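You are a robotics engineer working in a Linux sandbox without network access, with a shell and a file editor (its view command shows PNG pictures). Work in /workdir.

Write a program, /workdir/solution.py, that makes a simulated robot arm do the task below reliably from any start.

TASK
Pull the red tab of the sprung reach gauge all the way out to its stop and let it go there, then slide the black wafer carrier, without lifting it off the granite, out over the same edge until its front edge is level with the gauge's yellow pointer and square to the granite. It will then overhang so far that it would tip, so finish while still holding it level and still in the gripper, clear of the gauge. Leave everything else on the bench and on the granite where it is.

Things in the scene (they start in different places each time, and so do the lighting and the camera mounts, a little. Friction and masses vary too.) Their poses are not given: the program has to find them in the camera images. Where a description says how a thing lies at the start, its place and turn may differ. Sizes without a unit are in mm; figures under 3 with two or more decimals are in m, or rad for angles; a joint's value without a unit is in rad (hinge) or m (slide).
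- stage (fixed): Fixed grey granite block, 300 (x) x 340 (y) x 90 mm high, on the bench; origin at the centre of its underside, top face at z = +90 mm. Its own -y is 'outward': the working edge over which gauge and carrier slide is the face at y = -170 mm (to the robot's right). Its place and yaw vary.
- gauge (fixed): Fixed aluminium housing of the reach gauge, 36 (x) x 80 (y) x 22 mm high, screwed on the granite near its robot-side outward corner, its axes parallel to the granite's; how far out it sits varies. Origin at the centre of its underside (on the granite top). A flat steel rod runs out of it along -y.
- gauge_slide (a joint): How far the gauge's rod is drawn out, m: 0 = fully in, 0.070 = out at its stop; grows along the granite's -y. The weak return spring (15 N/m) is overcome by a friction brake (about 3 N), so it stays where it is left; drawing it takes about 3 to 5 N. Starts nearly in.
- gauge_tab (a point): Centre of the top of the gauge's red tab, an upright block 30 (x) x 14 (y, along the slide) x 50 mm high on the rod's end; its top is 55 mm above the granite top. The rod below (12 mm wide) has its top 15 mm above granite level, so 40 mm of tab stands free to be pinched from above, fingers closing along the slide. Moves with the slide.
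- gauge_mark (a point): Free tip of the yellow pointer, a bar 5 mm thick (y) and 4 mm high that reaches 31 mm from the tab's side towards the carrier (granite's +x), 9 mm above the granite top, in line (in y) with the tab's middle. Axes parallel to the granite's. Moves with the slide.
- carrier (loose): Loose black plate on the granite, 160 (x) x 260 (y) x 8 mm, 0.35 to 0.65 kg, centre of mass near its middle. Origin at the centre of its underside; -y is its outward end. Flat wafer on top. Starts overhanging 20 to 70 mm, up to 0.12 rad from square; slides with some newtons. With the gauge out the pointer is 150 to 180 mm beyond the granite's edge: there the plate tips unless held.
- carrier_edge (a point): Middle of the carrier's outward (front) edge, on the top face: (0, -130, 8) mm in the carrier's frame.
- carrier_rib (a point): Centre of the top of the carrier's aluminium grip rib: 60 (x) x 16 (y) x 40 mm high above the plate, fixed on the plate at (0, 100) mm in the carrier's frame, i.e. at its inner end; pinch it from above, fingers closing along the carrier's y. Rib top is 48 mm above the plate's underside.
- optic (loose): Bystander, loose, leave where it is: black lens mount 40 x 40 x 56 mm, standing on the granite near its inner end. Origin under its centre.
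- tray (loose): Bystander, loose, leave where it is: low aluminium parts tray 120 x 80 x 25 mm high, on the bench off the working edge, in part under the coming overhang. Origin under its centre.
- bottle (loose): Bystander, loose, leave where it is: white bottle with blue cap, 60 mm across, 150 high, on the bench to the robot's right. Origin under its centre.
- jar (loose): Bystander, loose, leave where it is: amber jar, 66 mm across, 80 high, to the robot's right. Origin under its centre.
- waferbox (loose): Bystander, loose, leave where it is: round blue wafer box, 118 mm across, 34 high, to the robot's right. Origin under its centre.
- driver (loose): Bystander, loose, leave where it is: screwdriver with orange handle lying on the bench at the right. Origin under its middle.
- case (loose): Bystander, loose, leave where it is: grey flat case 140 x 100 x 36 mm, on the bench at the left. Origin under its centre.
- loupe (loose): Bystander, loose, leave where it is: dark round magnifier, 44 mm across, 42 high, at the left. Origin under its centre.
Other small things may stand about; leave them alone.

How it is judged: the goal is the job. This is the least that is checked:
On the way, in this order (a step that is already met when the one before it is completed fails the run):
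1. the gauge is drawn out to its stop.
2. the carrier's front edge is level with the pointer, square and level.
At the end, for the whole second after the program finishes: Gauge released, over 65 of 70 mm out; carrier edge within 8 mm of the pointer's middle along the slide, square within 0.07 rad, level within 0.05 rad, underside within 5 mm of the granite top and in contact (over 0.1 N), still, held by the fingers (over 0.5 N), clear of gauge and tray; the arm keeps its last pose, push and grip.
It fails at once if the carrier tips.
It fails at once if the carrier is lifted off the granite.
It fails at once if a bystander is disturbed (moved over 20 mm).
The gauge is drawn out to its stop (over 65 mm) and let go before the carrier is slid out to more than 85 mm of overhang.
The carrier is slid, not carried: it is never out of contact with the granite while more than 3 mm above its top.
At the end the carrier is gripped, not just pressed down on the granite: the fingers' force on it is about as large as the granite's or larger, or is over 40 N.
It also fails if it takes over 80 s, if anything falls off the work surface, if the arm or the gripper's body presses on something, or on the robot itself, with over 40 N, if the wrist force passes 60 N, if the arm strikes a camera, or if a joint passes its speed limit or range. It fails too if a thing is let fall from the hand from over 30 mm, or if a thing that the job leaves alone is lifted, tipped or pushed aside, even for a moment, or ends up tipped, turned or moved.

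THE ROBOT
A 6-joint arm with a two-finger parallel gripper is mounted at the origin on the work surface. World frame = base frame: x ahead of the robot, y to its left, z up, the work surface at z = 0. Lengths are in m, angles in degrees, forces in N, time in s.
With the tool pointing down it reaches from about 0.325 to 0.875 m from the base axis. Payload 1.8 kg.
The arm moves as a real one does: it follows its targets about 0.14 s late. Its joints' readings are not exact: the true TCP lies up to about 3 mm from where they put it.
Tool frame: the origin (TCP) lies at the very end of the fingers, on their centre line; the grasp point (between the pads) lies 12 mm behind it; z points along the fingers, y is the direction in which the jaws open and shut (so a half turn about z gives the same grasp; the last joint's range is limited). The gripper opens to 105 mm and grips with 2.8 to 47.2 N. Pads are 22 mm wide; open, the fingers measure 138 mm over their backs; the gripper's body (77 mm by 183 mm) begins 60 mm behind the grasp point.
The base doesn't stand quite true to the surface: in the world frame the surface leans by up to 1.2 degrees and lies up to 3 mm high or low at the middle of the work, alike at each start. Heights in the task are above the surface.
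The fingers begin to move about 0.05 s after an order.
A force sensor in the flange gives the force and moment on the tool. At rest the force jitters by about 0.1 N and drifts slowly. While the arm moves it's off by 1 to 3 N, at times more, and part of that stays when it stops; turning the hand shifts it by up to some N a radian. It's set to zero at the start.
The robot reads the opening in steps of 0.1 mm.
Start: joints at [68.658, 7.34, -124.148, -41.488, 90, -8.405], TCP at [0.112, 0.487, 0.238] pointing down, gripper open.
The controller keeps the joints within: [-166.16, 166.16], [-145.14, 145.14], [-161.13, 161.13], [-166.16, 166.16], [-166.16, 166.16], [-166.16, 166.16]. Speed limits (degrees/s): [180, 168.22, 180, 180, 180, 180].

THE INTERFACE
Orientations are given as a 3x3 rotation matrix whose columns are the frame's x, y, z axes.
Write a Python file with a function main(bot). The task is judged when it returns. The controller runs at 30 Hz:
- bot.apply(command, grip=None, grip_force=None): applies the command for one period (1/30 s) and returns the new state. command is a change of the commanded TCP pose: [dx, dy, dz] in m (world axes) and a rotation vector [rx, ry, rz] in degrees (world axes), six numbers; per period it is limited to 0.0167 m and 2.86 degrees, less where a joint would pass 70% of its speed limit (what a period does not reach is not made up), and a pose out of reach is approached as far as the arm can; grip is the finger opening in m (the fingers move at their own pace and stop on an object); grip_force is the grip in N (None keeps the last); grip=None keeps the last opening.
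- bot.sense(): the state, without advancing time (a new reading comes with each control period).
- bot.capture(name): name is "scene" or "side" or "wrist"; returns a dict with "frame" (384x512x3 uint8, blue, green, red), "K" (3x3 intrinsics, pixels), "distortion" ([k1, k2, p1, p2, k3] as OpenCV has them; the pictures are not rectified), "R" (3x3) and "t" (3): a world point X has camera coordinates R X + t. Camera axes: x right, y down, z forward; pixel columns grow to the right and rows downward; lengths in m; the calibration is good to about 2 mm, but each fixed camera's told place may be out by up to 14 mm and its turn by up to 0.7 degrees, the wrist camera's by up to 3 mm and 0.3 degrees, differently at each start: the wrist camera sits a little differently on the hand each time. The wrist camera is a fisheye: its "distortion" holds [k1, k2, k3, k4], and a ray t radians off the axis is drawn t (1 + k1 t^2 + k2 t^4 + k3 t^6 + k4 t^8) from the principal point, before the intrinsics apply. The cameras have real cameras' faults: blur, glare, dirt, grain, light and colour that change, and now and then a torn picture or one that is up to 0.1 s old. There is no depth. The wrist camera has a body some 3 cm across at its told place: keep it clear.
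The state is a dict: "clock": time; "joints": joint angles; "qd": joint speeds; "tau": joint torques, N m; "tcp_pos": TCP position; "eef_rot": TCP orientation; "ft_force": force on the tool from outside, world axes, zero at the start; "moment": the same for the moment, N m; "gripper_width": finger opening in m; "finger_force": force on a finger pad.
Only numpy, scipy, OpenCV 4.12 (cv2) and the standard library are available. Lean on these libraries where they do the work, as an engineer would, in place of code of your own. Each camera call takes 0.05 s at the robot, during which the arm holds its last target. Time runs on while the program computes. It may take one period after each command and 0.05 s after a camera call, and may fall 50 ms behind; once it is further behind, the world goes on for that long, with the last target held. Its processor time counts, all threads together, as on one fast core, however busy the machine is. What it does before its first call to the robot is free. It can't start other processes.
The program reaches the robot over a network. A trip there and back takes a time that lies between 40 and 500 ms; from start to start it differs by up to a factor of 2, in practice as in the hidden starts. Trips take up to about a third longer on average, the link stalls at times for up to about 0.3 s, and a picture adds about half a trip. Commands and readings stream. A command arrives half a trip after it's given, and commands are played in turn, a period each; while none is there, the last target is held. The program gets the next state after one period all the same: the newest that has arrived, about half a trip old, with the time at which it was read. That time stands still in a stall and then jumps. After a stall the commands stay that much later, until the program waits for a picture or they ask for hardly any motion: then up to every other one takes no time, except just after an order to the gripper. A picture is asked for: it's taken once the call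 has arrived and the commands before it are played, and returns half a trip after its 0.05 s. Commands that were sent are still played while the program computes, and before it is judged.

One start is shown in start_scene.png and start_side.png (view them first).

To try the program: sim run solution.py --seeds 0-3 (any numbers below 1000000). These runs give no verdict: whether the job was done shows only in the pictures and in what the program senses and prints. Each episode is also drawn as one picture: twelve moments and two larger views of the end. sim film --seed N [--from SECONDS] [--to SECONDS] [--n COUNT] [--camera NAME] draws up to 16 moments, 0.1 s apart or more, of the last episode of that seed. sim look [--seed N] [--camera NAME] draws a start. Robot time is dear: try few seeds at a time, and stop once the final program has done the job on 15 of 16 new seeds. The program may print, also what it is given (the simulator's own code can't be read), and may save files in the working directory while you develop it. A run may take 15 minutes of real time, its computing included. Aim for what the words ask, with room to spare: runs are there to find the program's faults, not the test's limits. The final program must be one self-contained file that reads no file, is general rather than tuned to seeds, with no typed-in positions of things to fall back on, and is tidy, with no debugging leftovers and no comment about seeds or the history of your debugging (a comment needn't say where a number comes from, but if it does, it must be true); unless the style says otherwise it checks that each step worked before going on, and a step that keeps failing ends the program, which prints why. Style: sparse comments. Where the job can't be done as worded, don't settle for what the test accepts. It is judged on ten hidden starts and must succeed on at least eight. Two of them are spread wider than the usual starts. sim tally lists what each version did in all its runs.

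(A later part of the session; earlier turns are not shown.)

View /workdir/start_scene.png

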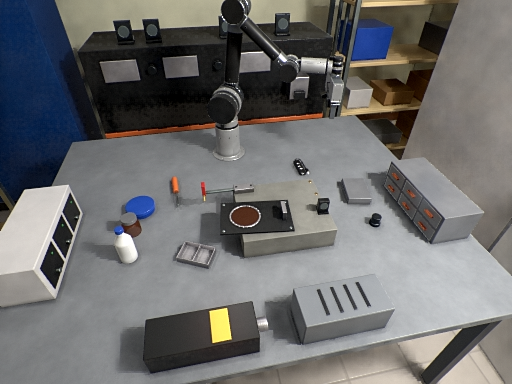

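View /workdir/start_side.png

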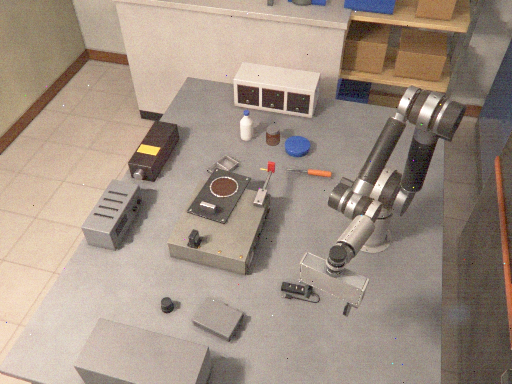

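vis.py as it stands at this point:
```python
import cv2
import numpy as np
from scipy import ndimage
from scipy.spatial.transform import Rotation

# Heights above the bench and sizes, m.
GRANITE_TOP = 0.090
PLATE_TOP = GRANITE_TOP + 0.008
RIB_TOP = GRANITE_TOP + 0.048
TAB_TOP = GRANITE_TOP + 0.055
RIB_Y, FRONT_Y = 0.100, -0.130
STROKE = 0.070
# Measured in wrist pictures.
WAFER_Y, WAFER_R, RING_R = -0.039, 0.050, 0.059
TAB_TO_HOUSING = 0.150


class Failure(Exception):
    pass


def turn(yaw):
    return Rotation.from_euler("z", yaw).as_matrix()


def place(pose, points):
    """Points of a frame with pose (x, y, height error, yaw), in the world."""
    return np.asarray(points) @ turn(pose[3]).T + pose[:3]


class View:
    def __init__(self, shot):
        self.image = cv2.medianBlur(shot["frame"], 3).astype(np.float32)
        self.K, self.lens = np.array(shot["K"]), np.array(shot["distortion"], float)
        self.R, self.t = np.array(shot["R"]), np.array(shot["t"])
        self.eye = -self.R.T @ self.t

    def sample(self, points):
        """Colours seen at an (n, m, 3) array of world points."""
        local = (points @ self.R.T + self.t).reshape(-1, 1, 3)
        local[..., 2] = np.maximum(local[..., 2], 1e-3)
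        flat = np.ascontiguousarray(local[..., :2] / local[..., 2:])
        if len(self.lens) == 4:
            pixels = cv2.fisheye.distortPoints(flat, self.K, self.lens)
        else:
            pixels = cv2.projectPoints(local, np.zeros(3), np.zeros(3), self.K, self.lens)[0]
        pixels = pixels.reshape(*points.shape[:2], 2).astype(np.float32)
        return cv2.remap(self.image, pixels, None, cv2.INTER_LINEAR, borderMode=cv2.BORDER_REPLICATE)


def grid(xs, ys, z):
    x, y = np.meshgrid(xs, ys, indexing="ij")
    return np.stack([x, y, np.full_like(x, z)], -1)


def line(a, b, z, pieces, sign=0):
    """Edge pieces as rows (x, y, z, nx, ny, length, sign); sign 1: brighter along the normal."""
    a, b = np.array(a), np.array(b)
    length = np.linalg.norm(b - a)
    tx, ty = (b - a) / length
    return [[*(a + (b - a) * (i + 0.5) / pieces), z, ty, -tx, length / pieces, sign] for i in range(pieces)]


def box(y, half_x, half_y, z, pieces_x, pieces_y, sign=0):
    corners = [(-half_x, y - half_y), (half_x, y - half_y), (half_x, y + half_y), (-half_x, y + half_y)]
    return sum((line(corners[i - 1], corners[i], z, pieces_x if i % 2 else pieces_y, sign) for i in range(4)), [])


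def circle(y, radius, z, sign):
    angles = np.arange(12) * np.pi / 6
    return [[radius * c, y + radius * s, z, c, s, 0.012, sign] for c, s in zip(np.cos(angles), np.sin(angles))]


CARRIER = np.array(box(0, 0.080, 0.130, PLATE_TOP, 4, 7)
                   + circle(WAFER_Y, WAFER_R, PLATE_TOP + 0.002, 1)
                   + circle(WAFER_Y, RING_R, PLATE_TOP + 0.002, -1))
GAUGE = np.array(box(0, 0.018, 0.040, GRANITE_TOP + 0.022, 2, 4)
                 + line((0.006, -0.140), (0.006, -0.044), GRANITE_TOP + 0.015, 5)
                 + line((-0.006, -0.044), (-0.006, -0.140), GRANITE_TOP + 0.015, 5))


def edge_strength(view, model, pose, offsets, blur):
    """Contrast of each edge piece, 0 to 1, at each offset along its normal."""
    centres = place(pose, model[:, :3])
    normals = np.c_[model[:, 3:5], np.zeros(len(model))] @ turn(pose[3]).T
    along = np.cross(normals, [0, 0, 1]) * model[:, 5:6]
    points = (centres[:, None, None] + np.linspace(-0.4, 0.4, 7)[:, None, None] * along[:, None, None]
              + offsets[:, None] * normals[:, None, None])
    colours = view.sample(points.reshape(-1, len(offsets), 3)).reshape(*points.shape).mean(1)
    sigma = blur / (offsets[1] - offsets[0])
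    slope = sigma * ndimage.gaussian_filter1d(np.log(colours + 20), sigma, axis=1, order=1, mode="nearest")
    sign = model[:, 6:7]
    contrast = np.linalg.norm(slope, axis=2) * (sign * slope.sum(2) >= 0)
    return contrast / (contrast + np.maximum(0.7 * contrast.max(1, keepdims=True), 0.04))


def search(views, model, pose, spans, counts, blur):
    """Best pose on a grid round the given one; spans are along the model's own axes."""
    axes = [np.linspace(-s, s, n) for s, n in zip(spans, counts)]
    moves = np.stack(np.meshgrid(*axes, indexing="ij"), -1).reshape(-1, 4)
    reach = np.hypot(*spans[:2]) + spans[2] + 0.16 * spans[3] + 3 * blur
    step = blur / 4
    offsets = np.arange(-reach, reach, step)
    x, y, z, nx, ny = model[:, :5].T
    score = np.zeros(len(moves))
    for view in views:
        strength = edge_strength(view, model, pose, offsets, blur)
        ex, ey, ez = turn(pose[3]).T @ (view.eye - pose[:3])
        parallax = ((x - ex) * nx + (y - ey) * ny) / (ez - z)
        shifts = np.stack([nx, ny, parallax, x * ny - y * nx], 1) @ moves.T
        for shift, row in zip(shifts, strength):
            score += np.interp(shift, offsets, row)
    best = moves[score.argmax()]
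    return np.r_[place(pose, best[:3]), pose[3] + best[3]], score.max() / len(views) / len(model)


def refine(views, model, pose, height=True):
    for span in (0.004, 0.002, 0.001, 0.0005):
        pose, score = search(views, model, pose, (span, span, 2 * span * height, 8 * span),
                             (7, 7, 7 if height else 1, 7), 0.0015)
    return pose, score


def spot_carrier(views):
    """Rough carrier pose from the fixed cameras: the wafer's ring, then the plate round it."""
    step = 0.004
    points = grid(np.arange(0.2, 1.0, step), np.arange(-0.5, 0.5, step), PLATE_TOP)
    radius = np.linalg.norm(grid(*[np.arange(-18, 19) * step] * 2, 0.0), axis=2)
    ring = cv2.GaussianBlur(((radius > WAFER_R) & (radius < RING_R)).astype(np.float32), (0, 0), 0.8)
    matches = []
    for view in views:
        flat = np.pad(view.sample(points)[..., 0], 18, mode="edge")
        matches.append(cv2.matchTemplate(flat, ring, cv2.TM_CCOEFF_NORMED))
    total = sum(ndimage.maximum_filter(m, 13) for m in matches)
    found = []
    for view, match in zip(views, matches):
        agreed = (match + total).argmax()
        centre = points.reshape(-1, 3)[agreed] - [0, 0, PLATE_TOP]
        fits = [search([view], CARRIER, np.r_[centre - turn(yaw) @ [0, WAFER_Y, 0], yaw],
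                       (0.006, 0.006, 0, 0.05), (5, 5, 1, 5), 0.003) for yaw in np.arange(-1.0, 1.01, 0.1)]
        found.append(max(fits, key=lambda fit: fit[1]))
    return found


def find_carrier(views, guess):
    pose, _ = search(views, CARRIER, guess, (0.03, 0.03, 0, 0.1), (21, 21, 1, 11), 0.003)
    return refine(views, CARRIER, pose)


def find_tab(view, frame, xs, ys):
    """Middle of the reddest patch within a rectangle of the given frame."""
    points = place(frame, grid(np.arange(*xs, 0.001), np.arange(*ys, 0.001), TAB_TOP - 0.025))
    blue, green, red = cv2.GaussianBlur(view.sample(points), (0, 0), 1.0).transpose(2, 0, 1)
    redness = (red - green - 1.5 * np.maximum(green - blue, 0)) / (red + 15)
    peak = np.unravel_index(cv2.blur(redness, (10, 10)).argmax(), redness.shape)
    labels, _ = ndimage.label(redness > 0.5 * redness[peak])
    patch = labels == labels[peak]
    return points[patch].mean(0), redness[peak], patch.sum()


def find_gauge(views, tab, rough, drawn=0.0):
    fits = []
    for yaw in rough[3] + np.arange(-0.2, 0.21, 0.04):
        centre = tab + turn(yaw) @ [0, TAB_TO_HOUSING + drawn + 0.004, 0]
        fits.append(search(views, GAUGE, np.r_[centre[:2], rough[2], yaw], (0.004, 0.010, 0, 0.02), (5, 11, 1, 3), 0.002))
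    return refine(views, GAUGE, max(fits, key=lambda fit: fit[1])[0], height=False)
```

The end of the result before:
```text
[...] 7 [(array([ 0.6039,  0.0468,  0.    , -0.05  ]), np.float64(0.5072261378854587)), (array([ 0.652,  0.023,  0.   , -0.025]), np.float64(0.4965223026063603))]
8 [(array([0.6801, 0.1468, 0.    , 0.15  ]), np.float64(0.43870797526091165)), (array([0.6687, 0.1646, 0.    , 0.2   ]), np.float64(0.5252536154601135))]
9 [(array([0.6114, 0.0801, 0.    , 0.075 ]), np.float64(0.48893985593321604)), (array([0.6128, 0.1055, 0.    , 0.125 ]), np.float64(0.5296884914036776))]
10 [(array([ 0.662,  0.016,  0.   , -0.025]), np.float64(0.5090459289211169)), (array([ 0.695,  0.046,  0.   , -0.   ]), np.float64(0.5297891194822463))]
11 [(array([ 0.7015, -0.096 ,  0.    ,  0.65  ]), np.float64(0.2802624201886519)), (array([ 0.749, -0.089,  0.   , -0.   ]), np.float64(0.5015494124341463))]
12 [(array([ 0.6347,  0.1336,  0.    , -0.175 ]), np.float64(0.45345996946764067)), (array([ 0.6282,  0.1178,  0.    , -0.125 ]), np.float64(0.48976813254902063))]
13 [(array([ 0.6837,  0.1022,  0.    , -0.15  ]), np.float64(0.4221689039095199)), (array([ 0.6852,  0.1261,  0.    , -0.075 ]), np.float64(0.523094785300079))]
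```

```bash
cd /workdir; python3 - <<'E'
s=open('vis.py').read()
a=s.index('def spot_carrier'); b=s.index('def find_tab')
s=s[:a]+'''def spot_carrier(view):
    """Rough carrier pose and its score from one picture: the wafer's ring, then the plate round it."""
    step, half = 0.004, 18
    points = grid(np.arange(0.25, 1.0, step), np.arange(-0.45, 0.5, step), PLATE_TOP)
    radius = np.linalg.norm(grid(*[np.arange(-half, half + 1) * step] * 2, 0.0), axis=2)
    ring = cv2.GaussianBlur(((radius > WAFER_R) & (radius < RING_R)).astype(np.float32), (0, 0), 0.8)
    flat = np.pad(np.nan_to_num(view.sample(points)[..., 0]), half, mode="edge")
    match = cv2.matchTemplate(flat, ring, cv2.TM_CCOEFF_NORMED)
    centre = points.reshape(-1, 3)[match.argmax()] - [0, 0, PLATE_TOP]
    fits = [search([view], CARRIER, np.r_[centre - turn(yaw) @ [0, WAFER_Y, 0], yaw],
                   (0.006, 0.006, 0, 0.05), (5, 5, 1, 5), 0.003) for yaw in np.arange(-1.0, 1.01, 0.1)]
    return max(fits, key=lambda fit: fit[1])


'''+s[b:]
s=s.replace("borderMode=cv2.BORDER_REPLICATE)","borderValue=[np.nan] * 3)")
s=s.replace("    sign = model[:, 6:7]\n","    slope, sign = np.nan_to_num(slope), model[:, 6:7]\n")
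s=s.replace("cv2.GaussianBlur(view.sample(points), (0, 0), 1.0)","cv2.GaussianBlur(np.nan_to_num(view.sample(points)), (0, 0), 1.0)")
s=s.replace("TAB_TO_HOUSING = 0.150","TAB_TO_HOUSING = 0.150")
open('vis.py','w').write(s)
E
cat > ctl.py <<'E'


PERIOD = 1 / 30
CAMERA_AHEAD = 0.085


def hand(yaw):
    """Tool pointing down, jaws along the y axis of a frame with this yaw."""
    return turn(yaw) @ np.diag([1.0, -1.0, -1.0])


class Arm:
    def __init__(self, bot):
        self.bot = bot
        self.state = bot.sense()
        self.pos, self.rot = np.array(self.state["tcp_pos"]), np.array(self.state["eef_rot"])
        self.trips = []

    def step(self, shift=(0, 0, 0), spin=(0, 0, 0), **grip):
        self.state = self.bot.apply(np.r_[shift, np.degrees(spin)], **grip)
        self.pos = self.pos + shift
        self.rot = Rotation.from_rotvec(spin).as_matrix() @ self.rot

    def wait(self, seconds):
        end = self.state["clock"] + seconds
        while self.state["clock"] < end:
            self.step()

    def settle(self):
        self.wait(np.median(self.trips) + 0.3)
        for _ in range(45):
            if np.abs(self.state["qd"]).max() < 0.5:
                break
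            self.step()

    def mean(self, key, count=6):
        readings = []
        for _ in range(count):
            self.step()
            readings.append(self.state[key])
        return np.mean(readings, axis=0)

    def move(self, pos, rot=None, speed=0.25, limit=None):
        shift = pos - self.pos
        spin = np.zeros(3) if rot is None else Rotation.from_matrix(rot @ self.rot.T).as_rotvec()
        seconds = max(np.linalg.norm(shift) / speed, np.linalg.norm(spin) / 0.7, 0.4)
        base = np.array(self.state["ft_force"])
        for share in np.diff(0.5 - 0.5 * np.cos(np.linspace(0, np.pi, int(seconds / PERIOD) + 1))):
            self.step(shift * share, spin * share)
            if limit and np.linalg.norm(self.state["ft_force"] - base) > limit:
                return False
        return True

    def grip(self, width, force=None):
        self.step(grip=width, grip_force=force)
        self.wait(np.median(self.trips) + 0.2)
        for _ in range(20):
            before = self.state["gripper_width"]
            self.wait(0.12)
            if abs(self.state["gripper_width"] - before) < 0.00015:
                break
        return self.state["gripper_width"]

    def look(self, camera="wrist"):
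        before = self.bot.sense()["clock"]
        shot = self.bot.capture(camera)
        self.state = self.bot.sense()
        self.trips.append(max(self.state["clock"] - before - 0.05, 0.05) / 1.5)
        return View(shot)

    def look_from(self, frame, x, y, z):
        """Wrist picture with the camera over (x, y) of a frame and the fingertips at height z."""
        pos = place(frame, [x - CAMERA_AHEAD, y, z])
        pos[:2] *= max(1, 0.34 / np.linalg.norm(pos[:2]))
        self.move(pos, hand(frame[3]))
        self.settle()
        return self.look()


def main(bot):
    np.set_printoptions(precision=4, suppress=True)
    arm = Arm(bot)
    fits = [spot_carrier(arm.look(name)) for name in ("scene", "side")]
    print(fits)
    rough = max(fits, key=lambda f: f[1])[0]
    arm.move(np.array([0.33, 0.36, 0.29]), hand(0.7), speed=0.3)
    v1 = arm.look_from(rough, -0.05, -0.05, 0.26)
    c, sc = refine([v1], CARRIER, spot_carrier(v1)[0]); print('carrier', c, sc)
    tab, red, n = find_tab(v1, c, (-.26, -.09), (-.32, -.1)); print('tab', tab, red, n)
    g, sc = find_gauge([v1], tab, c); print('gauge', g, sc)
    v2 = arm.look_from(np.r_[tab[:2], c[2], g[3]], 0.0, 0.03, 0.20)
    tab, red, n = find_tab(v2, np.r_[tab[:2], c[2], g[3]], (-.04, .04), (-.04, .04)); print('tab', tab, red, n)
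    print('gauge2', find_gauge([v2], tab, c))
    g, sc = find_gauge([v1, v2], tab, c); print('gauge', g, sc, (tab - g[:3]) @ turn(g[3]))
    out = -turn(g[3])[:, 1]
    arm.step(grip=0.05)
    arm.move(np.r_[tab[:2], c[2] + TAB_TOP + 0.02], hand(g[3]))
    arm.settle(); arm.look()
    print('down', arm.move(np.r_[tab[:2], c[2] + TAB_TOP - 0.028], speed=0.05, limit=8))
    arm.settle()
    print('F0', arm.mean('ft_force'))
    print('width', arm.grip(0, 12), arm.mean('ft_force'))
    f0 = arm.mean('ft_force'); p0 = arm.pos.copy()
    arm.move(p0 + out * 0.055, speed=0.03, limit=12)
    for i in range(200):
        arm.step(out * 0.005 * PERIOD)
        if (arm.state['ft_force'] - f0) @ -out > 11 or arm.state['gripper_width'] > 0.0155: break
    arm.settle()
    print('pulled', (arm.pos - p0) @ out, (arm.state['tcp_pos'] - p0) @ out, arm.mean('ft_force') - f0, arm.state['gripper_width'])
    for i in range(100):
        arm.step(-out * 0.002 * PERIOD)
        if (arm.state['ft_force'] - f0) @ -out < 5: break
    arm.settle()
    stop = arm.mean('tcp_pos'); print('stop', stop, (stop - p0) @ out, arm.mean('ft_force') - f0, arm.state['gripper_width'])
    arm.grip(0.05)
    arm.move(arm.pos + [0, 0, 0.06], speed=0.12)
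    fr = np.r_[stop[:2], c[2], g[3]]
    v3 = arm.look_from(fr, 0, 0.03, 0.20)
    tab2, red, n = find_tab(v3, fr, (-.04, .04), (-.04, .04)); print('tab2', tab2, red, n, (tab2 - tab) @ turn(g[3]), (tab2 - stop) @ turn(g[3]))
    print('gauge3', find_gauge([v3], tab2, c, 0.066))
    v4 = arm.look_from(c, 0, 0.03, 0.20)
    print('carrier', refine([v4], CARRIER, c))
    c, sc = refine([v1, v4], CARRIER, c); print('carrier', c, sc)
    arm.step(grip=0.044)
    arm.move(place(c, [0, RIB_Y, RIB_TOP + 0.02]), hand(c[3]))
    arm.settle(); arm.look()
    print('down', arm.move(place(c, [0, RIB_Y, RIB_TOP - 0.028]), speed=0.05, limit=8))
    arm.settle()
    f0, m0 = arm.mean('ft_force'), arm.mean('moment')
    G = turn(g[3])
    def rep(t):
        print(t, round(arm.state['clock'], 1), (arm.mean('ft_force') - f0) @ G, (arm.mean('moment') - m0) @ G, arm.state['tcp_pos'] - arm.pos, arm.state['gripper_width'], arm.state['finger_force'])
    rep('open')
    arm.grip(0, 12); rep('soft')
    arm.grip(0, 45); rep('hard')
    for k in range(2):
        arm.move(arm.pos - [0, 0, 0.0003]); arm.settle(); rep('down')
    for a in (0.005, -0.01, 0.005):
        arm.move(arm.pos, Rotation.from_rotvec(G[:, 0] * a).as_matrix() @ arm.rot); arm.settle(); rep('pitch%g' % a)
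    here = arm.mean('tcp_pos')
    dist = (stop - here) @ out - (RIB_Y - FRONT_Y); print('dist', dist)
    p0 = arm.pos.copy(); R0 = arm.rot
    for k in range(1, 7):
        arm.move(p0 + out * dist * k / 6, turn((g[3] - c[3]) * min(k / 3, 1)) @ R0, speed=0.025, limit=25)
        arm.settle(); rep('slide')
        fz = (arm.state['ft_force'] - f0)[2]
        if fz > 12: p0[2] += 0.0005
        if fz < -1: p0[2] -= 0.0005
    v5 = arm.look()
    here = arm.mean('tcp_pos')
    guess = np.r_[(here + out * RIB_Y)[:2], c[2], g[3]]
    print('final', guess, refine([v5], CARRIER, guess))
    arm.look('scene'); arm.look('side')
E
cat > rec.py <<'E'


_main = main
def main(bot):
    import pickle, time, zlib
    class Rec:
        def __init__(s): s.log = []; s.shots = []
        def sense(s): return bot.sense()
        def apply(s, c, **k):
            st = bot.apply(c, **k); s.log.append((np.array(c), k, st)); return st
        def capture(s, n):
            c = bot.capture(n); s.shots.append(dict(c, name=n, s=bot.sense())); return c
    r = Rec()
    try:
        _main(r)
    finally:
        if r.shots[-1]['name'] != 'side' or len(r.shots) < 4:
            for n in ('wrist', 'scene', 'side'): r.capture(n)
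        tag = '%d' % (time.time() * 10 % 1e7)
        print('record', tag)
        pickle.dump((r.shots, r.log), open('data/run_%s.pkl' % tag, 'wb'))
E
cat vis.py ctl.py rec.py > dev.py; sim run dev.py --seeds 1-2
```

```text
seed 1: ran (49.14 s, 0.48 s of it while the program computed)
  peaks (forces smoothed over 0.04 s; joint_speed as a share of its limit): {'wrist_N': 29.58, 'joint_speed': 0.38}
  printed:
    [(array([0.5662, 0.1893, 0.    , 0.3   ]), np.float64(0.43727251877338696)), (array([0.5496, 0.1901, 0.    , 0.275 ]), np.float64(0.5391930232937484))]
    carrier [0.5567 0.1952 0.0023 0.2987] 0.5569342088129554
    tab [ 0.4696 -0.0545  0.1223] 0.7603896 1316
    gauge [0.42   0.1016 0.0023 0.332 ] 0.5809963118854516
    tab [ 0.4705 -0.0531  0.1223] 0.7078523 556
    gauge2 (array([0.4178, 0.0989, 0.0023, 0.3427]), np.float64(0.5704826156948053))
    gauge [0.4184 0.1002 0.0023 0.3387] 0.5456386291700821 [-0.0018 -0.1618  0.12  ]
    down True
    F0 [-3.6424 -0.4984  0.4378]
    width 0.014058000000000001 [-1.6163 -1.3063 -0.9411]
    pulled 0.0639594833566414 0.062055466927012005 [-19.4543  13.3796  20.8697] 0.014058000000000001
    stop [ 0.4908 -0.1117  0.1201] 0.06204880669059165 [-20.132   13.1827  21.049 ] 0.013916000000000001
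    tab2 [ 0.4891 -0.1105  0.1223] 0.69547653 602 [-0.0015 -0.0603 -0.    ] [-0.0012  0.0017  0.0022]
    gauge3 (array([0.4175, 0.0974, 0.0023, 0.3427]), np.float64(0.559577056765095))
    carrier (array([0.558, 0.195, 0.002, 0.288]), np.float64(0.571797391082251))
    carrier [0.5575 0.1951 0.002  0.292 ] 0.5626069408410913
    down True
    open 27.5 [ 0.0192  0.0428 -0.0195] [-0.0004 -0.0038 -0.0031] [0.0004 0.0005 0.001 ] 0.044020000000000004 0.0
    soft 28.5 [ 0.2308 -0.9424 -0.1319] [-0.1992 -0.011  -0.0086] [-0.0004  0.0004  0.0004] 0.015904 12.001531720161438
    hard 29.4 [ 0.2486 -1.2226 -0.0317] [-0.2363 -0.0055 -0.0074] [-0.0003  0.0004  0.0004] 0.015762 45.001455545425415
    down 30.6 [ 0.1597 -1.0868 -0.5175] [-0.1626  0.0232 -0.0279] [-0.0003  0.0004  0.0008] 0.015762 45.00132501125336
    down 31.9 [-4.1173 -0.6138  8.9347] [-0.154   0.8891 -0.1815] [0.0001 0.0006 0.001 ] 0.015762 45.01271724700928
    pitch0.005 33.2 [-4.1763 -1.7663  8.9491] [-0.3888  0.9088 -0.1765] [0.0001 0.0006 0.001 ] 0.015762 45.01314103603363
    pitch-0.01 34.4 [-0.7963  0.3061  6.4915] [ 0.2477  0.2758 -0.2043] [0.0001 0.0005 0.001 ] 0.015762 45.02571880817413
    pitch0.005 35.7 [-0.8315  0.3074  6.4831] [ 0.2562  0.2725 -0.2097] [0.0001 0.0005 0.001 ] 0.015762 45.025604367256165
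    dist 0.13762232640868957
    slide 37.6 [-0.8841  5.96   13.849 ] [ 0.8325  0.6166 -0.1534] [0.002  0.0033 0.0011] 0.015762 45.025489926338196
    slide 39.4 [-0.5126  6.9726 16.2768] [ 0.9252  0.5528 -0.0945] [0.0023 0.0036 0.0007] 0.015762 45.030062198638916
    slide 41.1 [ 0.0318  5.9695 15.015 ] [ 0.8045  0.4038 -0.0421] [0.0021 0.0033 0.0003] 0.015762 45.02618730068207
    slide 42.9 [-0.328   5.4388 12.7855] [ 0.6972  0.3103 -0.0079] [ 0.002   0.003  -0.0001] 0.015762 45.023444294929504
    slide 44.6 [-0.1454  4.4074  9.1036] [ 0.5223  0.3228 -0.0565] [ 0.002   0.0026 -0.0005] 0.015762 45.020631551742554
    slide 46.4 [-0.1726  5.1139 11.5285] [ 0.6617  0.3058 -0.0574] [ 0.0011  0.0025 -0.0004] 0.015762 45.0190669298172
    final [0.6087 0.0693 0.002  0.3387] (array([0.6094, 0.0703, 0.002 , 0.332 ]), np.float64(0.5486724995082486))
    record 2175567
seed 2: ran (47.3 s, 0.54 s of it while the program computed)
  peaks (forces smoothed over 0.04 s; joint_speed as a share of its limit): {'wrist_N': 18.92, 'joint_speed': 0.35}
  printed:
    [(array([ 0.6816,  0.0138,  0.    , -0.075 ]), np.float64(0.5286658865322602)), (array([ 0.7069,  0.0211,  0.    , -0.075 ]), np.float64(0.5228200709290397))]
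    carrier [ 0.6828  0.0041  0.0043 -0.0697] 0.553693400818257
    tab [ 0.4972 -0.1687  0.1243] 0.5501976 1086
    gauge [ 0.5102 -0.013   0.0043 -0.0563] 0.5671606360821895
    tab [ 0.4986 -0.1688  0.1243] 0.56376684 526
    gauge2 (array([ 0.5078, -0.0133,  0.0043, -0.0537]), np.float64(0.5702479760471713))
    gauge [ 0.5087 -0.0133  0.0043 -0.0537] 0.5470600913448496 [-0.0017 -0.1558  0.12  ]
    down True
    F0 [-1.5104 -0.9118  0.1737]
    width 0.013916000000000001 [-1.2996  0.8211  0.9943]
    pulled 0.05085612143619213 0.04995038535952716 [-3.7147  2.852   2.5975] 0.013916000000000001
    stop [ 0.4958 -0.2189  0.1221] 0.050089764899403484 [-3.7157  2.9497  2.5772] 0.013916000000000001
    tab2 [ 0.4955 -0.2201  0.1243] 0.56067115 532 [-0.0004 -0.0514  0.    ] [-0.0002 -0.0013  0.0023]
    gauge3 (array([ 0.5074, -0.0146,  0.0043, -0.0537]), np.float64(0.5174641078218036))
    carrier (array([ 0.6833,  0.0034,  0.003 , -0.0737]), np.float64(0.5765108713564746))
    carrier [ 0.6831  0.0038  0.0033 -0.0723] 0.563771295518793
    down True
    open 27.1 [-0.0519  0.023  -0.0582] [ 0.0024 -0.0003  0.0025] [-0.0002  0.0006  0.0005] 0.044020000000000004 0.0
    soft 28.0 [ 0.3803  0.0209 -0.1257] [ 0.1225 -0.0456  0.0078] [-0.0003  0.0004  0.0004] 0.015904 11.99421375989914
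    hard 28.8 [ 0.3233 -0.3955  0.0247] [ 0.0967 -0.0139  0.0195] [-0.0003  0.0004  0.0004] 0.015762 44.99152064323425
    down 30.1 [ 0.0737 -0.0734 -2.2978] [ 0.1236  0.279  -0.0352] [0.     0.0004 0.0007] 0.015762 44.99073565006256
    down 31.4 [-0.5663 -1.1323  2.3395] [-0.0937  0.6014 -0.0928] [0.0002 0.0006 0.001 ] 0.015762 44.983901381492615
    pitch0.005 32.6 [-0.3835 -1.9715  4.9068] [-0.7152  0.1676 -0.0986] [0.0001 0.0016 0.001 ] 0.015762 45.01731097698212
    pitch-0.01 33.9 [-1.8329  1.8609  7.4325] [ 0.57    0.7458 -0.0631] [ 0.0005 -0.0001  0.001 ] 0.015762 45.0376832485199
    pitch0.005 35.2 [-2.9596  1.3641  8.5693] [ 0.5692  0.7486 -0.0585] [ 0.0005 -0.0001  0.001 ] 0.015762 45.03766179084778
    dist 0.10228603364685254
    slide 36.9 [-1.1014  5.139  11.4922] [ 0.9226  0.5842 -0.0995] [0.0032 0.0038 0.001 ] 0.015762 44.993473291397095
    slide 38.5 [-0.3705  5.7931 16.349 ] [ 1.009   0.5384 -0.0755] [0.0043 0.0042 0.001 ] 0.015762 44.98291254043579
    slide 40.0 [-0.3285  5.7323 14.71  ] [ 0.963   0.4299 -0.0584] [0.004  0.004  0.0005] 0.015762 44.9831485748291
    slide 41.5 [ 0.1238  5.1231 13.1475] [ 0.906   0.3206 -0.0175] [ 0.0038  0.0037 -0.    ] 0.015762 44.98369753360748
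    slide 43.0 [-0.0572  4.8341 12.2175] [ 0.8727  0.17   -0.0109] [ 0.0034  0.0036 -0.0006] 0.015762 44.984115958213806
    slide 44.5 [ 0.008   4.4244 10.4784] [ 0.7962  0.1281 -0.0078] [ 0.0033  0.0034 -0.0011] 0.015762 44.984564781188965
    final [ 0.6828 -0.0951  0.0033 -0.0537] (array([ 0.6832, -0.0968,  0.0027, -0.0603]), np.float64(0.5536663970591262))
    record 2175518
seed 1 drawn, picture: /workdir/pics/film_3_1.png
seed 2 drawn, picture: /workdir/pics/film_3_2.png
2 run
```

View /workdir/pics/film_3_1.png

```bash
cd /workdir; cat > tr.py <<'E'
import pickle,sys,numpy as np
from scipy.spatial.transform import Rotation as Ro
np.set_printoptions(precision=2,suppress=True,linewidth=200,floatmode='fixed')
sh,log=pickle.load(open('data/run_%s.pkl'%sys.argv[1],'rb'))
t0,t1,yaw,k=map(float,sys.argv[2:6]);G=Ro.from_euler('z',yaw).as_matrix()
p=np.array([0.1117, 0.4868, 0.2376]);ref=None
for i,(c,g,s) in enumerate(log):
    p=p+c[:3]
    if t0<s['clock']<t1 and i%k==0:
        if ref is None: ref=p.copy()
        print('%.2f'%s['clock'],(p-ref)@G*1e3,(s['tcp_pos']-ref)@G*1e3,s['ft_force']@G,s['moment']@G,Ro.from_matrix(G.T@s['eef_rot']@np.diag([1,-1,-1])).as_rotvec()*1e3,'%.1f %.1f'%(s['gripper_width']*1e3,s['finger_force']))
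E
python3 tr.py 2175567 11.5 21.5 .34 5; echo; python3 tr.py 2175518 11.5 19 -.054 5
```

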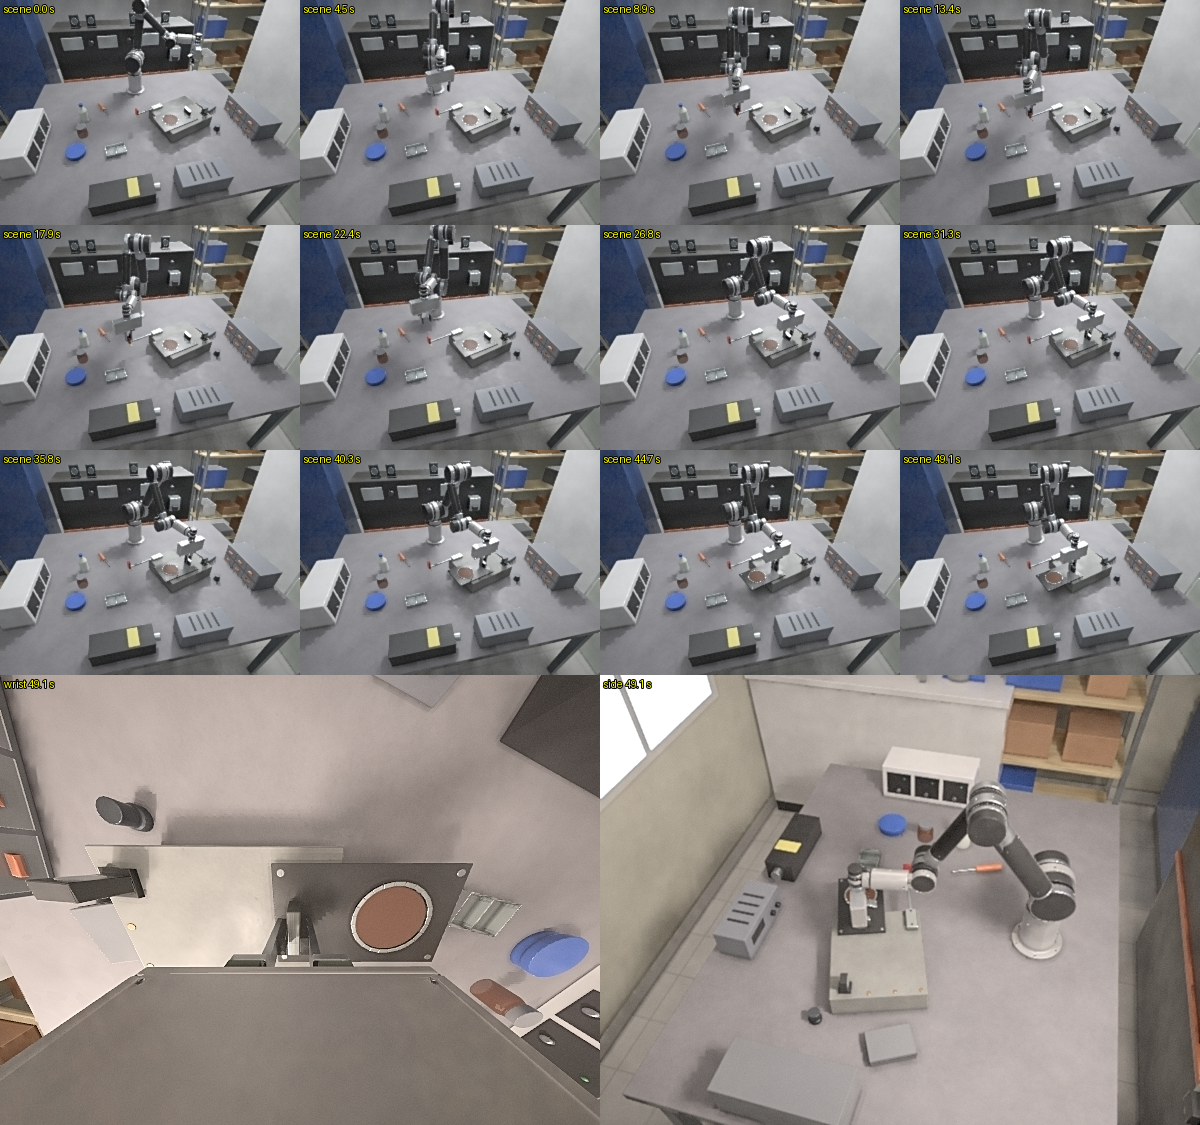

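```text
11.57 [0.00 0.00 0.00] [-0.12  1.68  0.93] [-10.56   4.99   8.64] [ 0.70  1.30 -0.11] [-0.70 -2.44 -1.89] 14.1 12.0
11.74 [-0.00 -0.83  0.00] [-0.13  0.84  0.94] [-10.62   4.92   8.76] [ 0.71  1.35 -0.12] [-0.72 -2.44 -1.89] 14.1 12.0
11.90 [-0.00 -1.67  0.00] [-0.14  0.04  0.94] [-11.01   5.24   9.05] [ 0.71  1.37 -0.13] [-0.72 -2.44 -1.92] 14.1 12.0
12.07 [-0.00 -2.50  0.00] [-0.15 -0.84  0.94] [-10.98   5.03   8.81] [ 0.71  1.39 -0.11] [-0.73 -2.42 -1.93] 14.1 12.0
12.24 [-0.00 -3.33  0.00] [-0.16 -1.68  0.94] [-11.26   5.23   9.47] [ 0.71  1.41 -0.12] [-0.74 -2.41 -1.94] 14.1 12.0
12.40 [-0.01 -4.17  0.00] [-0.18 -2.47  0.94] [-11.45   4.92   9.58] [ 0.71  1.43 -0.11] [-0.75 -2.40 -1.95] 14.1 12.0
12.56 [-0.01 -5.00  0.00] [-0.19 -3.27  0.95] [-11.38   5.23   9.75] [ 0.72  1.46 -0.10] [-0.76 -2.40 -1.97] 14.1 12.0
12.73 [-0.01 -5.83  0.00] [-0.20 -4.15  0.94] [-11.90   5.38  10.15] [ 0.72  1.47 -0.11] [-0.76 -2.37 -1.98] 14.1 12.0
12.90 [-0.01 -6.67  0.00] [-0.22 -5.05  0.96] [-10.86   5.47   9.51] [ 0.73  1.43 -0.12] [-1.10 -2.16 -1.95] 14.1 12.0
13.07 [-0.01 -7.50  0.00] [-0.23 -5.89  0.96] [-11.37   5.24   9.67] [ 0.75  1.45 -0.12] [-1.11 -2.17 -1.97] 14.1 12.0
13.24 [-0.01 -8.33  0.00] [-0.24 -6.77  0.97] [-11.49   5.27   9.78] [ 0.75  1.48 -0.10] [-1.13 -2.16 -1.98] 14.1 12.0
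13.39 [-0.01 -9.17  0.00] [-0.26 -7.52  0.96] [-11.61   5.54   9.72] [ 0.74  1.49 -0.12] [-1.12 -2.14 -1.99] 14.1 12.0
13.57 [ -0.01 -10.00   0.00] [-0.27 -8.41  0.97] [-11.66   5.31  10.09] [ 0.75  1.52 -0.11] [-1.13 -2.14 -2.00] 14.1 12.0
13.72 [ -0.01 -10.83   0.00] [-0.29 -9.20  0.96] [-11.86   5.55   9.69] [ 0.76  1.55 -0.11] [-1.14 -2.10 -2.01] 14.1 12.0
13.91 [ -0.02 -11.67   0.00] [ -0.29 -10.13   0.97] [-11.95   5.43   9.75] [ 0.76  1.58 -0.11] [-1.16 -2.12 -2.02] 14.1 12.0
14.06 [ -0.02 -12.50   0.00] [ -0.30 -10.88   0.98] [-12.05   5.54   9.91] [ 0.77  1.60 -0.11] [-1.17 -2.11 -2.04] 14.1 12.0
14.24 [ -0.02 -13.33   0.00] [ -0.32 -11.81   0.98] [-12.18   5.70  10.44] [ 0.76  1.63 -0.09] [-1.18 -2.11 -2.06] 14.1 12.0
14.40 [ -0.02 -14.17   0.00] [ -0.33 -12.60   0.98] [-12.63   5.65  10.41] [ 0.76  1.65 -0.11] [-1.18 -2.09 -2.07] 14.1 12.0
14.56 [ -0.02 -15.00   0.00] [ -0.34 -13.19   0.92] [-12.87   9.72  12.80] [ 1.49  1.69 -0.10] [-0.77 -2.09 -1.89] 14.1 12.0
14.73 [ -0.02 -15.17   0.00] [ -0.31 -13.25   0.83] [-14.54  14.95  16.79] [ 2.43  2.00 -0.13] [-0.12 -1.83 -0.83] 14.1 12.0
14.90 [ -0.02 -15.17   0.00] [ -0.28 -13.29   0.75] [-15.65  18.35  19.68] [ 3.10  2.25 -0.12] [ 0.35 -1.60  0.06] 14.1 12.0
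15.07 [ -0.02 -15.17   0.00] [ -0.28 -13.29   0.74] [-15.82  18.45  19.97] [ 3.11  2.26 -0.12] [ 0.40 -1.55  0.24] 14.1 12.0
15.24 [ -0.02 -15.17   0.00] [ -0.28 -13.29   0.74] [-15.71  18.47  19.94] [ 3.11  2.26 -0.12] [ 0.42 -1.54  0.26] 14.1 12.0
15.40 [ -0.02 -14.90   0.00] [ -0.28 -13.29   0.74] [-15.71  18.39  19.90] [ 3.12  2.27 -0.12] [ 0.42 -1.54  0.27] 14.1 12.0
15.53 [ -0.02 -14.57   0.00] [ -0.28 -13.29   0.75] [-15.85  18.38  19.82] [ 3.11  2.28 -0.11] [ 0.40 -1.55  0.27] 14.1 12.0
15.74 [ -0.02 -14.23   0.00] [ -0.28 -13.29   0.74] [-15.86  18.44  19.93] [ 3.12  2.27 -0.13] [ 0.41 -1.53  0.27] 14.1 12.0
15.90 [ -0.02 -13.90   0.00] [ -0.28 -13.29   0.75] [-15.78  18.32  20.00] [ 3.12  2.28 -0.12] [ 0.41 -1.55  0.26] 14.1 12.0
16.06 [ -0.02 -13.57   0.00] [ -0.28 -13.29   0.75] [-15.80  18.26  19.77] [ 3.12  2.28 -0.11] [ 0.40 -1.54  0.26] 14.1 12.0
16.24 [ -0.02 -13.23   0.00] [ -0.28 -13.29   0.75] [-16.02  18.42  20.08] [ 3.12  2.27 -0.11] [ 0.39 -1.55  0.27] 14.1 12.0
16.38 [ -0.02 -12.90   0.00] [ -0.28 -13.29   0.74] [-15.91  18.33  20.17] [ 3.13  2.27 -0.11] [ 0.42 -1.54  0.26] 14.1 12.0
16.56 [ -0.02 -12.57   0.00] [ -0.28 -13.29   0.75] [-15.92  18.36  19.64] [ 3.12  2.29 -0.12] [ 0.40 -1.55  0.26] 14.1 12.0
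16.73 [ -0.02 -12.23   0.00] [ -0.28 -13.29   0.74] [-15.89  18.26  20.00] [ 3.12  2.28 -0.11] [ 0.42 -1.53  0.26] 14.1 12.0
16.88 [ -0.02 -11.90   0.00] [ -0.28 -13.29   0.75] [-15.95  18.19  19.80] [ 3.12  2.27 -0.11] [ 0.41 -1.54  0.27] 14.1 12.0
17.07 [ -0.02 -11.57   0.00] [ -0.28 -13.29   0.75] [-15.95  18.18  19.74] [ 3.12  2.27 -0.11] [ 0.40 -1.55  0.26] 14.1 12.0
17.24 [ -0.01 -11.23   0.00] [ -0.28 -13.29   0.74] [-15.97  18.50  19.92] [ 3.15  2.29 -0.09] [ 0.41 -1.53 -0.64] 14.1 11.9
17.40 [ -0.01 -10.90   0.00] [ -0.28 -13.29   0.74] [-16.21  18.44  20.20] [ 3.14  2.32 -0.08] [ 0.41 -1.53 -1.08] 14.1 11.9
17.52 [ -0.01 -10.57   0.00] [ -0.28 -13.29   0.74] [-16.15  18.42  20.13] [ 3.15  2.32 -0.06] [ 0.40 -1.53 -1.40] 14.1 11.9
17.74 [ -0.01 -10.23   0.00] [ -0.28 -13.29   0.74] [-16.27  18.75  20.20] [ 3.15  2.34 -0.05] [ 0.42 -1.53 -1.99] 14.1 11.9
17.90 [-0.01 -9.90  0.00] [ -0.28 -13.29   0.75] [-16.40  18.72  20.20] [ 3.16  2.32 -0.03] [ 0.40 -1.54 -2.43] 14.1 11.9
18.07 [-0.01 -9.57  0.00] [ -0.28 -13.29   0.74] [-15.93  18.64  20.01] [ 3.10  2.25 -0.04] [ 0.42 -1.54 -3.02] 13.9 12.0
18.24 [-0.01 -9.23  0.00] [ -0.28 -13.29   0.74] [-16.11  18.56  20.04] [ 3.11  2.25 -0.03] [ 0.42 -1.54 -3.45] 13.9 12.0
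18.40 [-0.01 -8.90  0.00] [ -0.28 -13.29   0.75] [-16.11  18.40  19.90] [3.11 2.27 0.01] [ 0.41 -1.54 -3.89] 13.9 12.0
18.57 [-0.01 -8.57  0.00] [ -0.29 -13.28   0.74] [-16.54  18.60  20.29] [3.13 2.27 0.01] [ 0.42 -1.52 -4.33] 13.9 12.0
18.74 [-0.01 -8.50  0.00] [ -0.29 -13.28   0.74] [-16.55  18.61  20.15] [3.13 2.29 0.03] [ 0.43 -1.52 -4.78] 13.9 12.0
18.91 [-0.01 -8.50  0.00] [ -0.29 -13.29   0.74] [-16.50  18.36  20.02] [3.13 2.30 0.04] [ 0.41 -1.52 -4.80] 13.9 12.0
19.07 [-0.01 -8.50  0.00] [ -0.28 -13.29   0.74] [-16.49  18.44  20.23] [3.14 2.30 0.04] [ 0.42 -1.53 -4.82] 13.9 12.0
19.23 [-0.01 -8.50  0.00] [ -0.29 -13.28   0.74] [-16.55  18.36  19.95] [3.14 2.29 0.04] [ 0.43 -1.52 -4.82] 13.9 12.0
19.41 [-0.01 -8.50  0.00] [ -0.29 -13.28   0.74] [-16.47  18.52  20.15] [3.14 2.29 0.04] [ 0.42 -1.51 -4.82] 13.9 12.0
19.57 [-0.01 -8.50  0.00] [ -0.29 -13.28   0.74] [-16.58  18.40  20.23] [3.15 2.29 0.03] [ 0.42 -1.51 -4.82] 13.9 12.0
19.74 [-0.01 -8.50  0.00] [ -0.31 -13.52   0.70] [-4.32  1.06 -0.10] [ 0.01  0.02 -0.00] [-0.04 -1.19 -5.51] 25.8 0.0
19.88 [-0.01 -8.50  0.00] [ -0.56 -12.87   0.33] [-3.78  0.57 -0.11] [-0.03  0.02 -0.01] [ 0.68 -0.34 -7.12] 47.3 0.0
20.07 [-0.01 -8.50  0.00] [-0.44 -9.49 -0.56] [-4.30  0.76  0.03] [-0.00  0.00 -0.01] [ 1.77  0.93 -3.19] 50.0 0.0
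20.24 [-0.01 -8.50  0.00] [-0.12 -8.28 -0.71] [-3.94  0.71 -0.11] [-0.02  0.01 -0.00] [ 1.74  0.89 -1.50] 50.0 0.0
20.40 [-0.01 -8.50 15.00] [-0.05 -7.92 -0.67] [-4.09  0.60 -0.41] [-0.01  0.02 -0.01] [ 1.59  0.71 -1.14] 50.0 0.0
20.57 [-0.01 -8.50 45.00] [ 0.17 -8.05  3.77] [-3.87  0.10 -0.48] [-0.04 -0.01 -0.01] [-1.40 -2.84 -1.20] 50.0 0.0
20.73 [-0.01 -8.50 60.00] [-3.31 -5.11 20.85] [-3.73  0.78 -0.73] [-0.01  0.02 -0.00] [ 5.82  5.73 -1.20] 50.0 0.0
20.90 [-31.60   0.90  68.52] [-1.57 -6.57 50.59] [-5.11 -0.59 -0.31] [-0.01  0.03 -0.00] [-1.99 -3.53 -1.19] 50.0 0.0
21.06 [-79.55  15.16  81.46] [-3.11 -5.34 62.62] [-2.15 -0.01  0.55] [-0.06 -0.14 -0.01] [-4.51 -6.58  0.50] 50.0 0.0
21.24 [-85.26  16.86  83.00] [-44.71   9.41  72.58] [-4.58  0.34 -1.70] [0.01 0.04 0.00] [ 0.72 -0.32  8.13] 50.0 0.0
21.40 [-85.26  16.86  83.00] [-74.89  16.89  88.80] [-5.43  0.68  0.98] [ 0.02  0.09 -0.01] [-13.07 -14.42   4.76] 50.0 0.0

11.57 [0.00 0.00 0.00] [-0.05  6.46  0.88] [ 6.25  2.35 -5.08] [ 0.73 -1.36 -0.22] [-0.75 -5.16  5.41] 14.1 12.0
11.72 [ 0.00 -0.83  0.00] [-0.06  5.70  0.89] [ 6.66  2.54 -4.88] [ 0.72 -1.40 -0.24] [-0.69 -5.04  5.48] 14.1 12.0
11.91 [ 0.00 -1.67  0.00] [-0.07  4.79  0.88] [ 6.58  2.77 -4.75] [ 0.73 -1.36 -0.21] [-0.70 -5.01  5.49] 14.1 12.0
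12.05 [ 0.00 -2.50  0.00] [-0.07  4.08  0.87] [ 6.60  2.49 -4.62] [ 0.74 -1.33 -0.21] [-0.69 -4.99  5.49] 14.1 12.0
12.24 [ 0.00 -3.33  0.00] [-0.07  3.12  0.88] [ 6.44  2.56 -4.88] [ 0.74 -1.30 -0.21] [-0.71 -4.99  5.48] 14.1 12.0
12.40 [ 0.00 -4.17  0.00] [-0.08  2.33  0.88] [ 6.13  2.71 -4.33] [ 0.74 -1.28 -0.22] [-0.71 -4.97  5.48] 14.1 12.0
12.57 [ 0.00 -5.00  0.00] [-0.08  1.47  0.87] [ 6.07  2.66 -4.54] [ 0.75 -1.25 -0.23] [-0.71 -4.93  5.47] 14.1 12.0
12.74 [ 0.00 -5.83  0.00] [-0.09  0.63  0.86] [ 5.76  2.69 -4.12] [ 0.74 -1.23 -0.21] [-0.71 -4.92  5.47] 14.1 12.0
12.91 [ 0.00 -6.67  0.00] [-0.09 -0.19  0.87] [ 5.43  2.70 -4.19] [ 0.75 -1.20 -0.23] [-0.72 -4.91  5.48] 14.1 12.0
13.07 [ 0.00 -7.50  0.00] [-0.09 -1.03  0.87] [ 5.55  2.52 -3.86] [ 0.75 -1.18 -0.22] [-0.73 -4.89  5.46] 14.1 12.0
13.24 [ 0.00 -8.33  0.00] [-0.10 -1.86  0.86] [ 4.97  2.68 -4.05] [ 0.75 -1.15 -0.22] [-0.73 -4.87  5.47] 14.1 12.0
13.41 [ 0.00 -9.17  0.00] [-0.10 -2.69  0.86] [ 4.99  2.57 -3.92] [ 0.75 -1.14 -0.22] [-0.73 -4.85  5.46] 14.1 12.0
13.54 [  0.00 -10.00   0.00] [-0.11 -3.35  0.85] [ 4.51  2.79 -3.58] [ 0.76 -1.10 -0.22] [-0.73 -4.82  5.46] 14.1 12.0
13.72 [  0.00 -10.83   0.00] [-0.11 -4.27  0.85] [ 4.78  2.77 -3.88] [ 0.76 -1.07 -0.22] [-0.74 -4.82  5.45] 14.1 12.0
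13.90 [  0.00 -11.67   0.00] [-0.11 -5.14  0.85] [ 5.08  2.91 -3.46] [ 0.78 -1.05 -0.20] [-0.75 -4.80  5.45] 14.1 12.0
14.07 [  0.00 -12.50   0.00] [-0.12 -5.98  0.85] [ 4.81  2.81 -3.43] [ 0.76 -1.03 -0.22] [-0.75 -4.78  5.44] 14.1 12.0
14.24 [  0.00 -13.33   0.00] [-0.12 -6.84  0.84] [ 4.47  2.99 -3.36] [ 0.76 -1.00 -0.21] [-0.74 -4.75  5.44] 14.1 12.0
14.41 [  0.00 -14.17   0.00] [-0.13 -7.67  0.84] [ 4.54  2.83 -2.97] [ 0.76 -0.98 -0.22] [-0.75 -4.73  5.44] 14.1 12.0
14.57 [  0.00 -15.00   0.00] [-0.13 -8.46  0.83] [ 4.14  3.14 -2.84] [ 0.76 -0.96 -0.23] [-0.75 -4.71  5.43] 14.1 12.0
14.74 [  0.01 -15.83   0.00] [-0.13 -9.34  0.84] [ 4.10  3.07 -2.69] [ 0.77 -0.92 -0.20] [-0.76 -4.70  5.42] 14.1 12.0
14.90 [  0.01 -16.67   0.00] [ -0.14 -10.13   0.83] [ 3.86  2.99 -2.65] [ 0.78 -0.90 -0.21] [-0.76 -4.68  5.42] 14.1 12.0
15.07 [  0.01 -17.50   0.00] [ -0.14 -11.00   0.83] [ 3.51  3.18 -2.53] [ 0.77 -0.88 -0.22] [-0.77 -4.66  5.42] 14.1 12.0
15.24 [  0.01 -18.33   0.00] [ -0.14 -11.83   0.83] [ 3.17  3.09 -2.36] [ 0.78 -0.86 -0.20] [-0.77 -4.65  5.42] 14.1 12.0
15.40 [  0.01 -19.17   0.00] [ -0.15 -12.63   0.83] [ 3.41  3.11 -1.95] [ 0.78 -0.81 -0.20] [-0.78 -4.63  5.40] 14.1 12.0
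15.57 [  0.01 -20.00   0.00] [ -0.16 -13.45   0.82] [ 3.04  3.51 -1.69] [ 0.77 -0.81 -0.21] [-0.77 -4.61  5.40] 14.1 12.0
15.74 [  0.01 -20.83   0.00] [ -0.15 -14.33   0.83] [ 3.06  3.15 -1.82] [ 0.78 -0.77 -0.21] [-0.79 -4.61  5.39] 14.1 12.0
15.91 [  0.01 -21.67   0.00] [ -0.16 -15.16   0.82] [ 2.91  3.55 -1.75] [ 0.78 -0.75 -0.22] [-0.79 -4.58  5.40] 14.1 12.0
16.07 [  0.01 -22.50   0.00] [ -0.16 -15.96   0.82] [ 2.64  3.29 -1.48] [ 0.79 -0.73 -0.21] [-0.79 -4.56  5.39] 14.1 12.0
16.24 [  0.01 -23.33   0.00] [ -0.17 -16.83   0.82] [ 2.93  2.90 -1.56] [ 0.81 -0.70 -0.22] [-0.80 -4.54  5.37] 14.1 12.0
16.39 [  0.01 -24.17   0.00] [ -0.17 -17.58   0.81] [ 2.64  2.77 -1.50] [ 0.81 -0.68 -0.20] [-0.80 -4.52  5.38] 14.1 12.0
16.56 [  0.01 -25.00   0.00] [ -0.18 -18.41   0.81] [ 2.60  2.95 -1.37] [ 0.80 -0.64 -0.20] [-0.80 -4.51  5.37] 14.1 12.0
16.74 [  0.01 -25.83   0.00] [ -0.18 -19.33   0.81] [ 2.26  2.83 -1.21] [ 0.82 -0.63 -0.21] [-0.81 -4.49  5.37] 14.1 12.0
16.79 [  0.01 -26.67   0.00] [ -0.18 -19.57   0.80] [ 2.23  2.76 -1.48] [ 0.81 -0.62 -0.21] [-0.80 -4.47  5.36] 14.1 12.0
17.07 [  0.01 -27.50   0.00] [ -0.19 -20.77   0.80] [ 2.18  2.89 -1.19] [ 0.80 -0.57 -0.21] [-0.81 -4.47  5.27] 14.1 12.0
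17.19 [  0.01 -28.33   0.00] [ -0.19 -21.08   0.81] [ 1.83  2.87 -1.37] [ 0.82 -0.57 -0.20] [-0.81 -4.44  5.38] 14.1 12.0
17.40 [  0.01 -29.17   0.00] [ -0.19 -22.07   0.80] [ 1.57  3.18 -1.15] [ 0.81 -0.54 -0.20] [-0.81 -4.42  5.35] 14.1 12.0
17.57 [  0.01 -30.00   0.00] [ -0.20 -22.90   0.79] [ 1.78  3.14 -1.11] [ 0.82 -0.52 -0.20] [-0.82 -4.40  5.34] 14.1 12.0
17.73 [  0.01 -30.50   0.00] [ -0.18 -24.24   0.77] [-0.43  3.03  0.21] [ 0.82 -0.21 -0.20] [-0.51 -3.60  5.12] 13.9 12.0
17.91 [  0.01 -30.50   0.00] [ -0.17 -27.37   0.74] [-3.55  2.95  2.50] [ 0.80  0.30 -0.05] [-0.07 -2.45  2.57] 13.9 12.0
18.07 [  0.01 -30.50   0.00] [ -0.16 -29.30   0.72] [-4.65  3.20  3.35] [0.81 0.56 0.05] [ 0.04 -2.06  1.27] 13.9 12.0
18.24 [  0.01 -30.50   0.00] [ -0.16 -29.75   0.72] [-5.02  3.57  3.57] [0.80 0.63 0.11] [ 0.07 -1.97  0.61] 13.9 12.0
18.40 [  0.01 -30.43   0.00] [ -0.16 -29.75   0.72] [-5.08  3.47  3.42] [0.81 0.62 0.10] [ 0.08 -1.96  0.60] 13.9 12.0
18.56 [  0.01 -30.43   0.00] [ -0.15 -29.75   0.72] [-5.18  3.33  3.43] [0.80 0.63 0.08] [ 0.08 -1.97  0.59] 13.9 12.0
18.73 [  0.01 -30.43   0.00] [ -0.16 -29.76   0.72] [-5.10  3.45  3.43] [0.80 0.63 0.11] [ 0.08 -1.96  0.58] 13.9 12.0
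18.89 [  0.01 -30.43   0.00] [ -0.16 -29.76   0.71] [-5.26  3.43  3.65] [0.80 0.64 0.10] [ 0.09 -1.95  0.57] 13.9 12.0
18.97 [  0.01 -30.43   0.00] [ -0.16 -29.75   0.71] [-5.09  3.56  3.49] [0.80 0.63 0.10] [ 0.09 -1.96  0.59] 13.9 12.0
```

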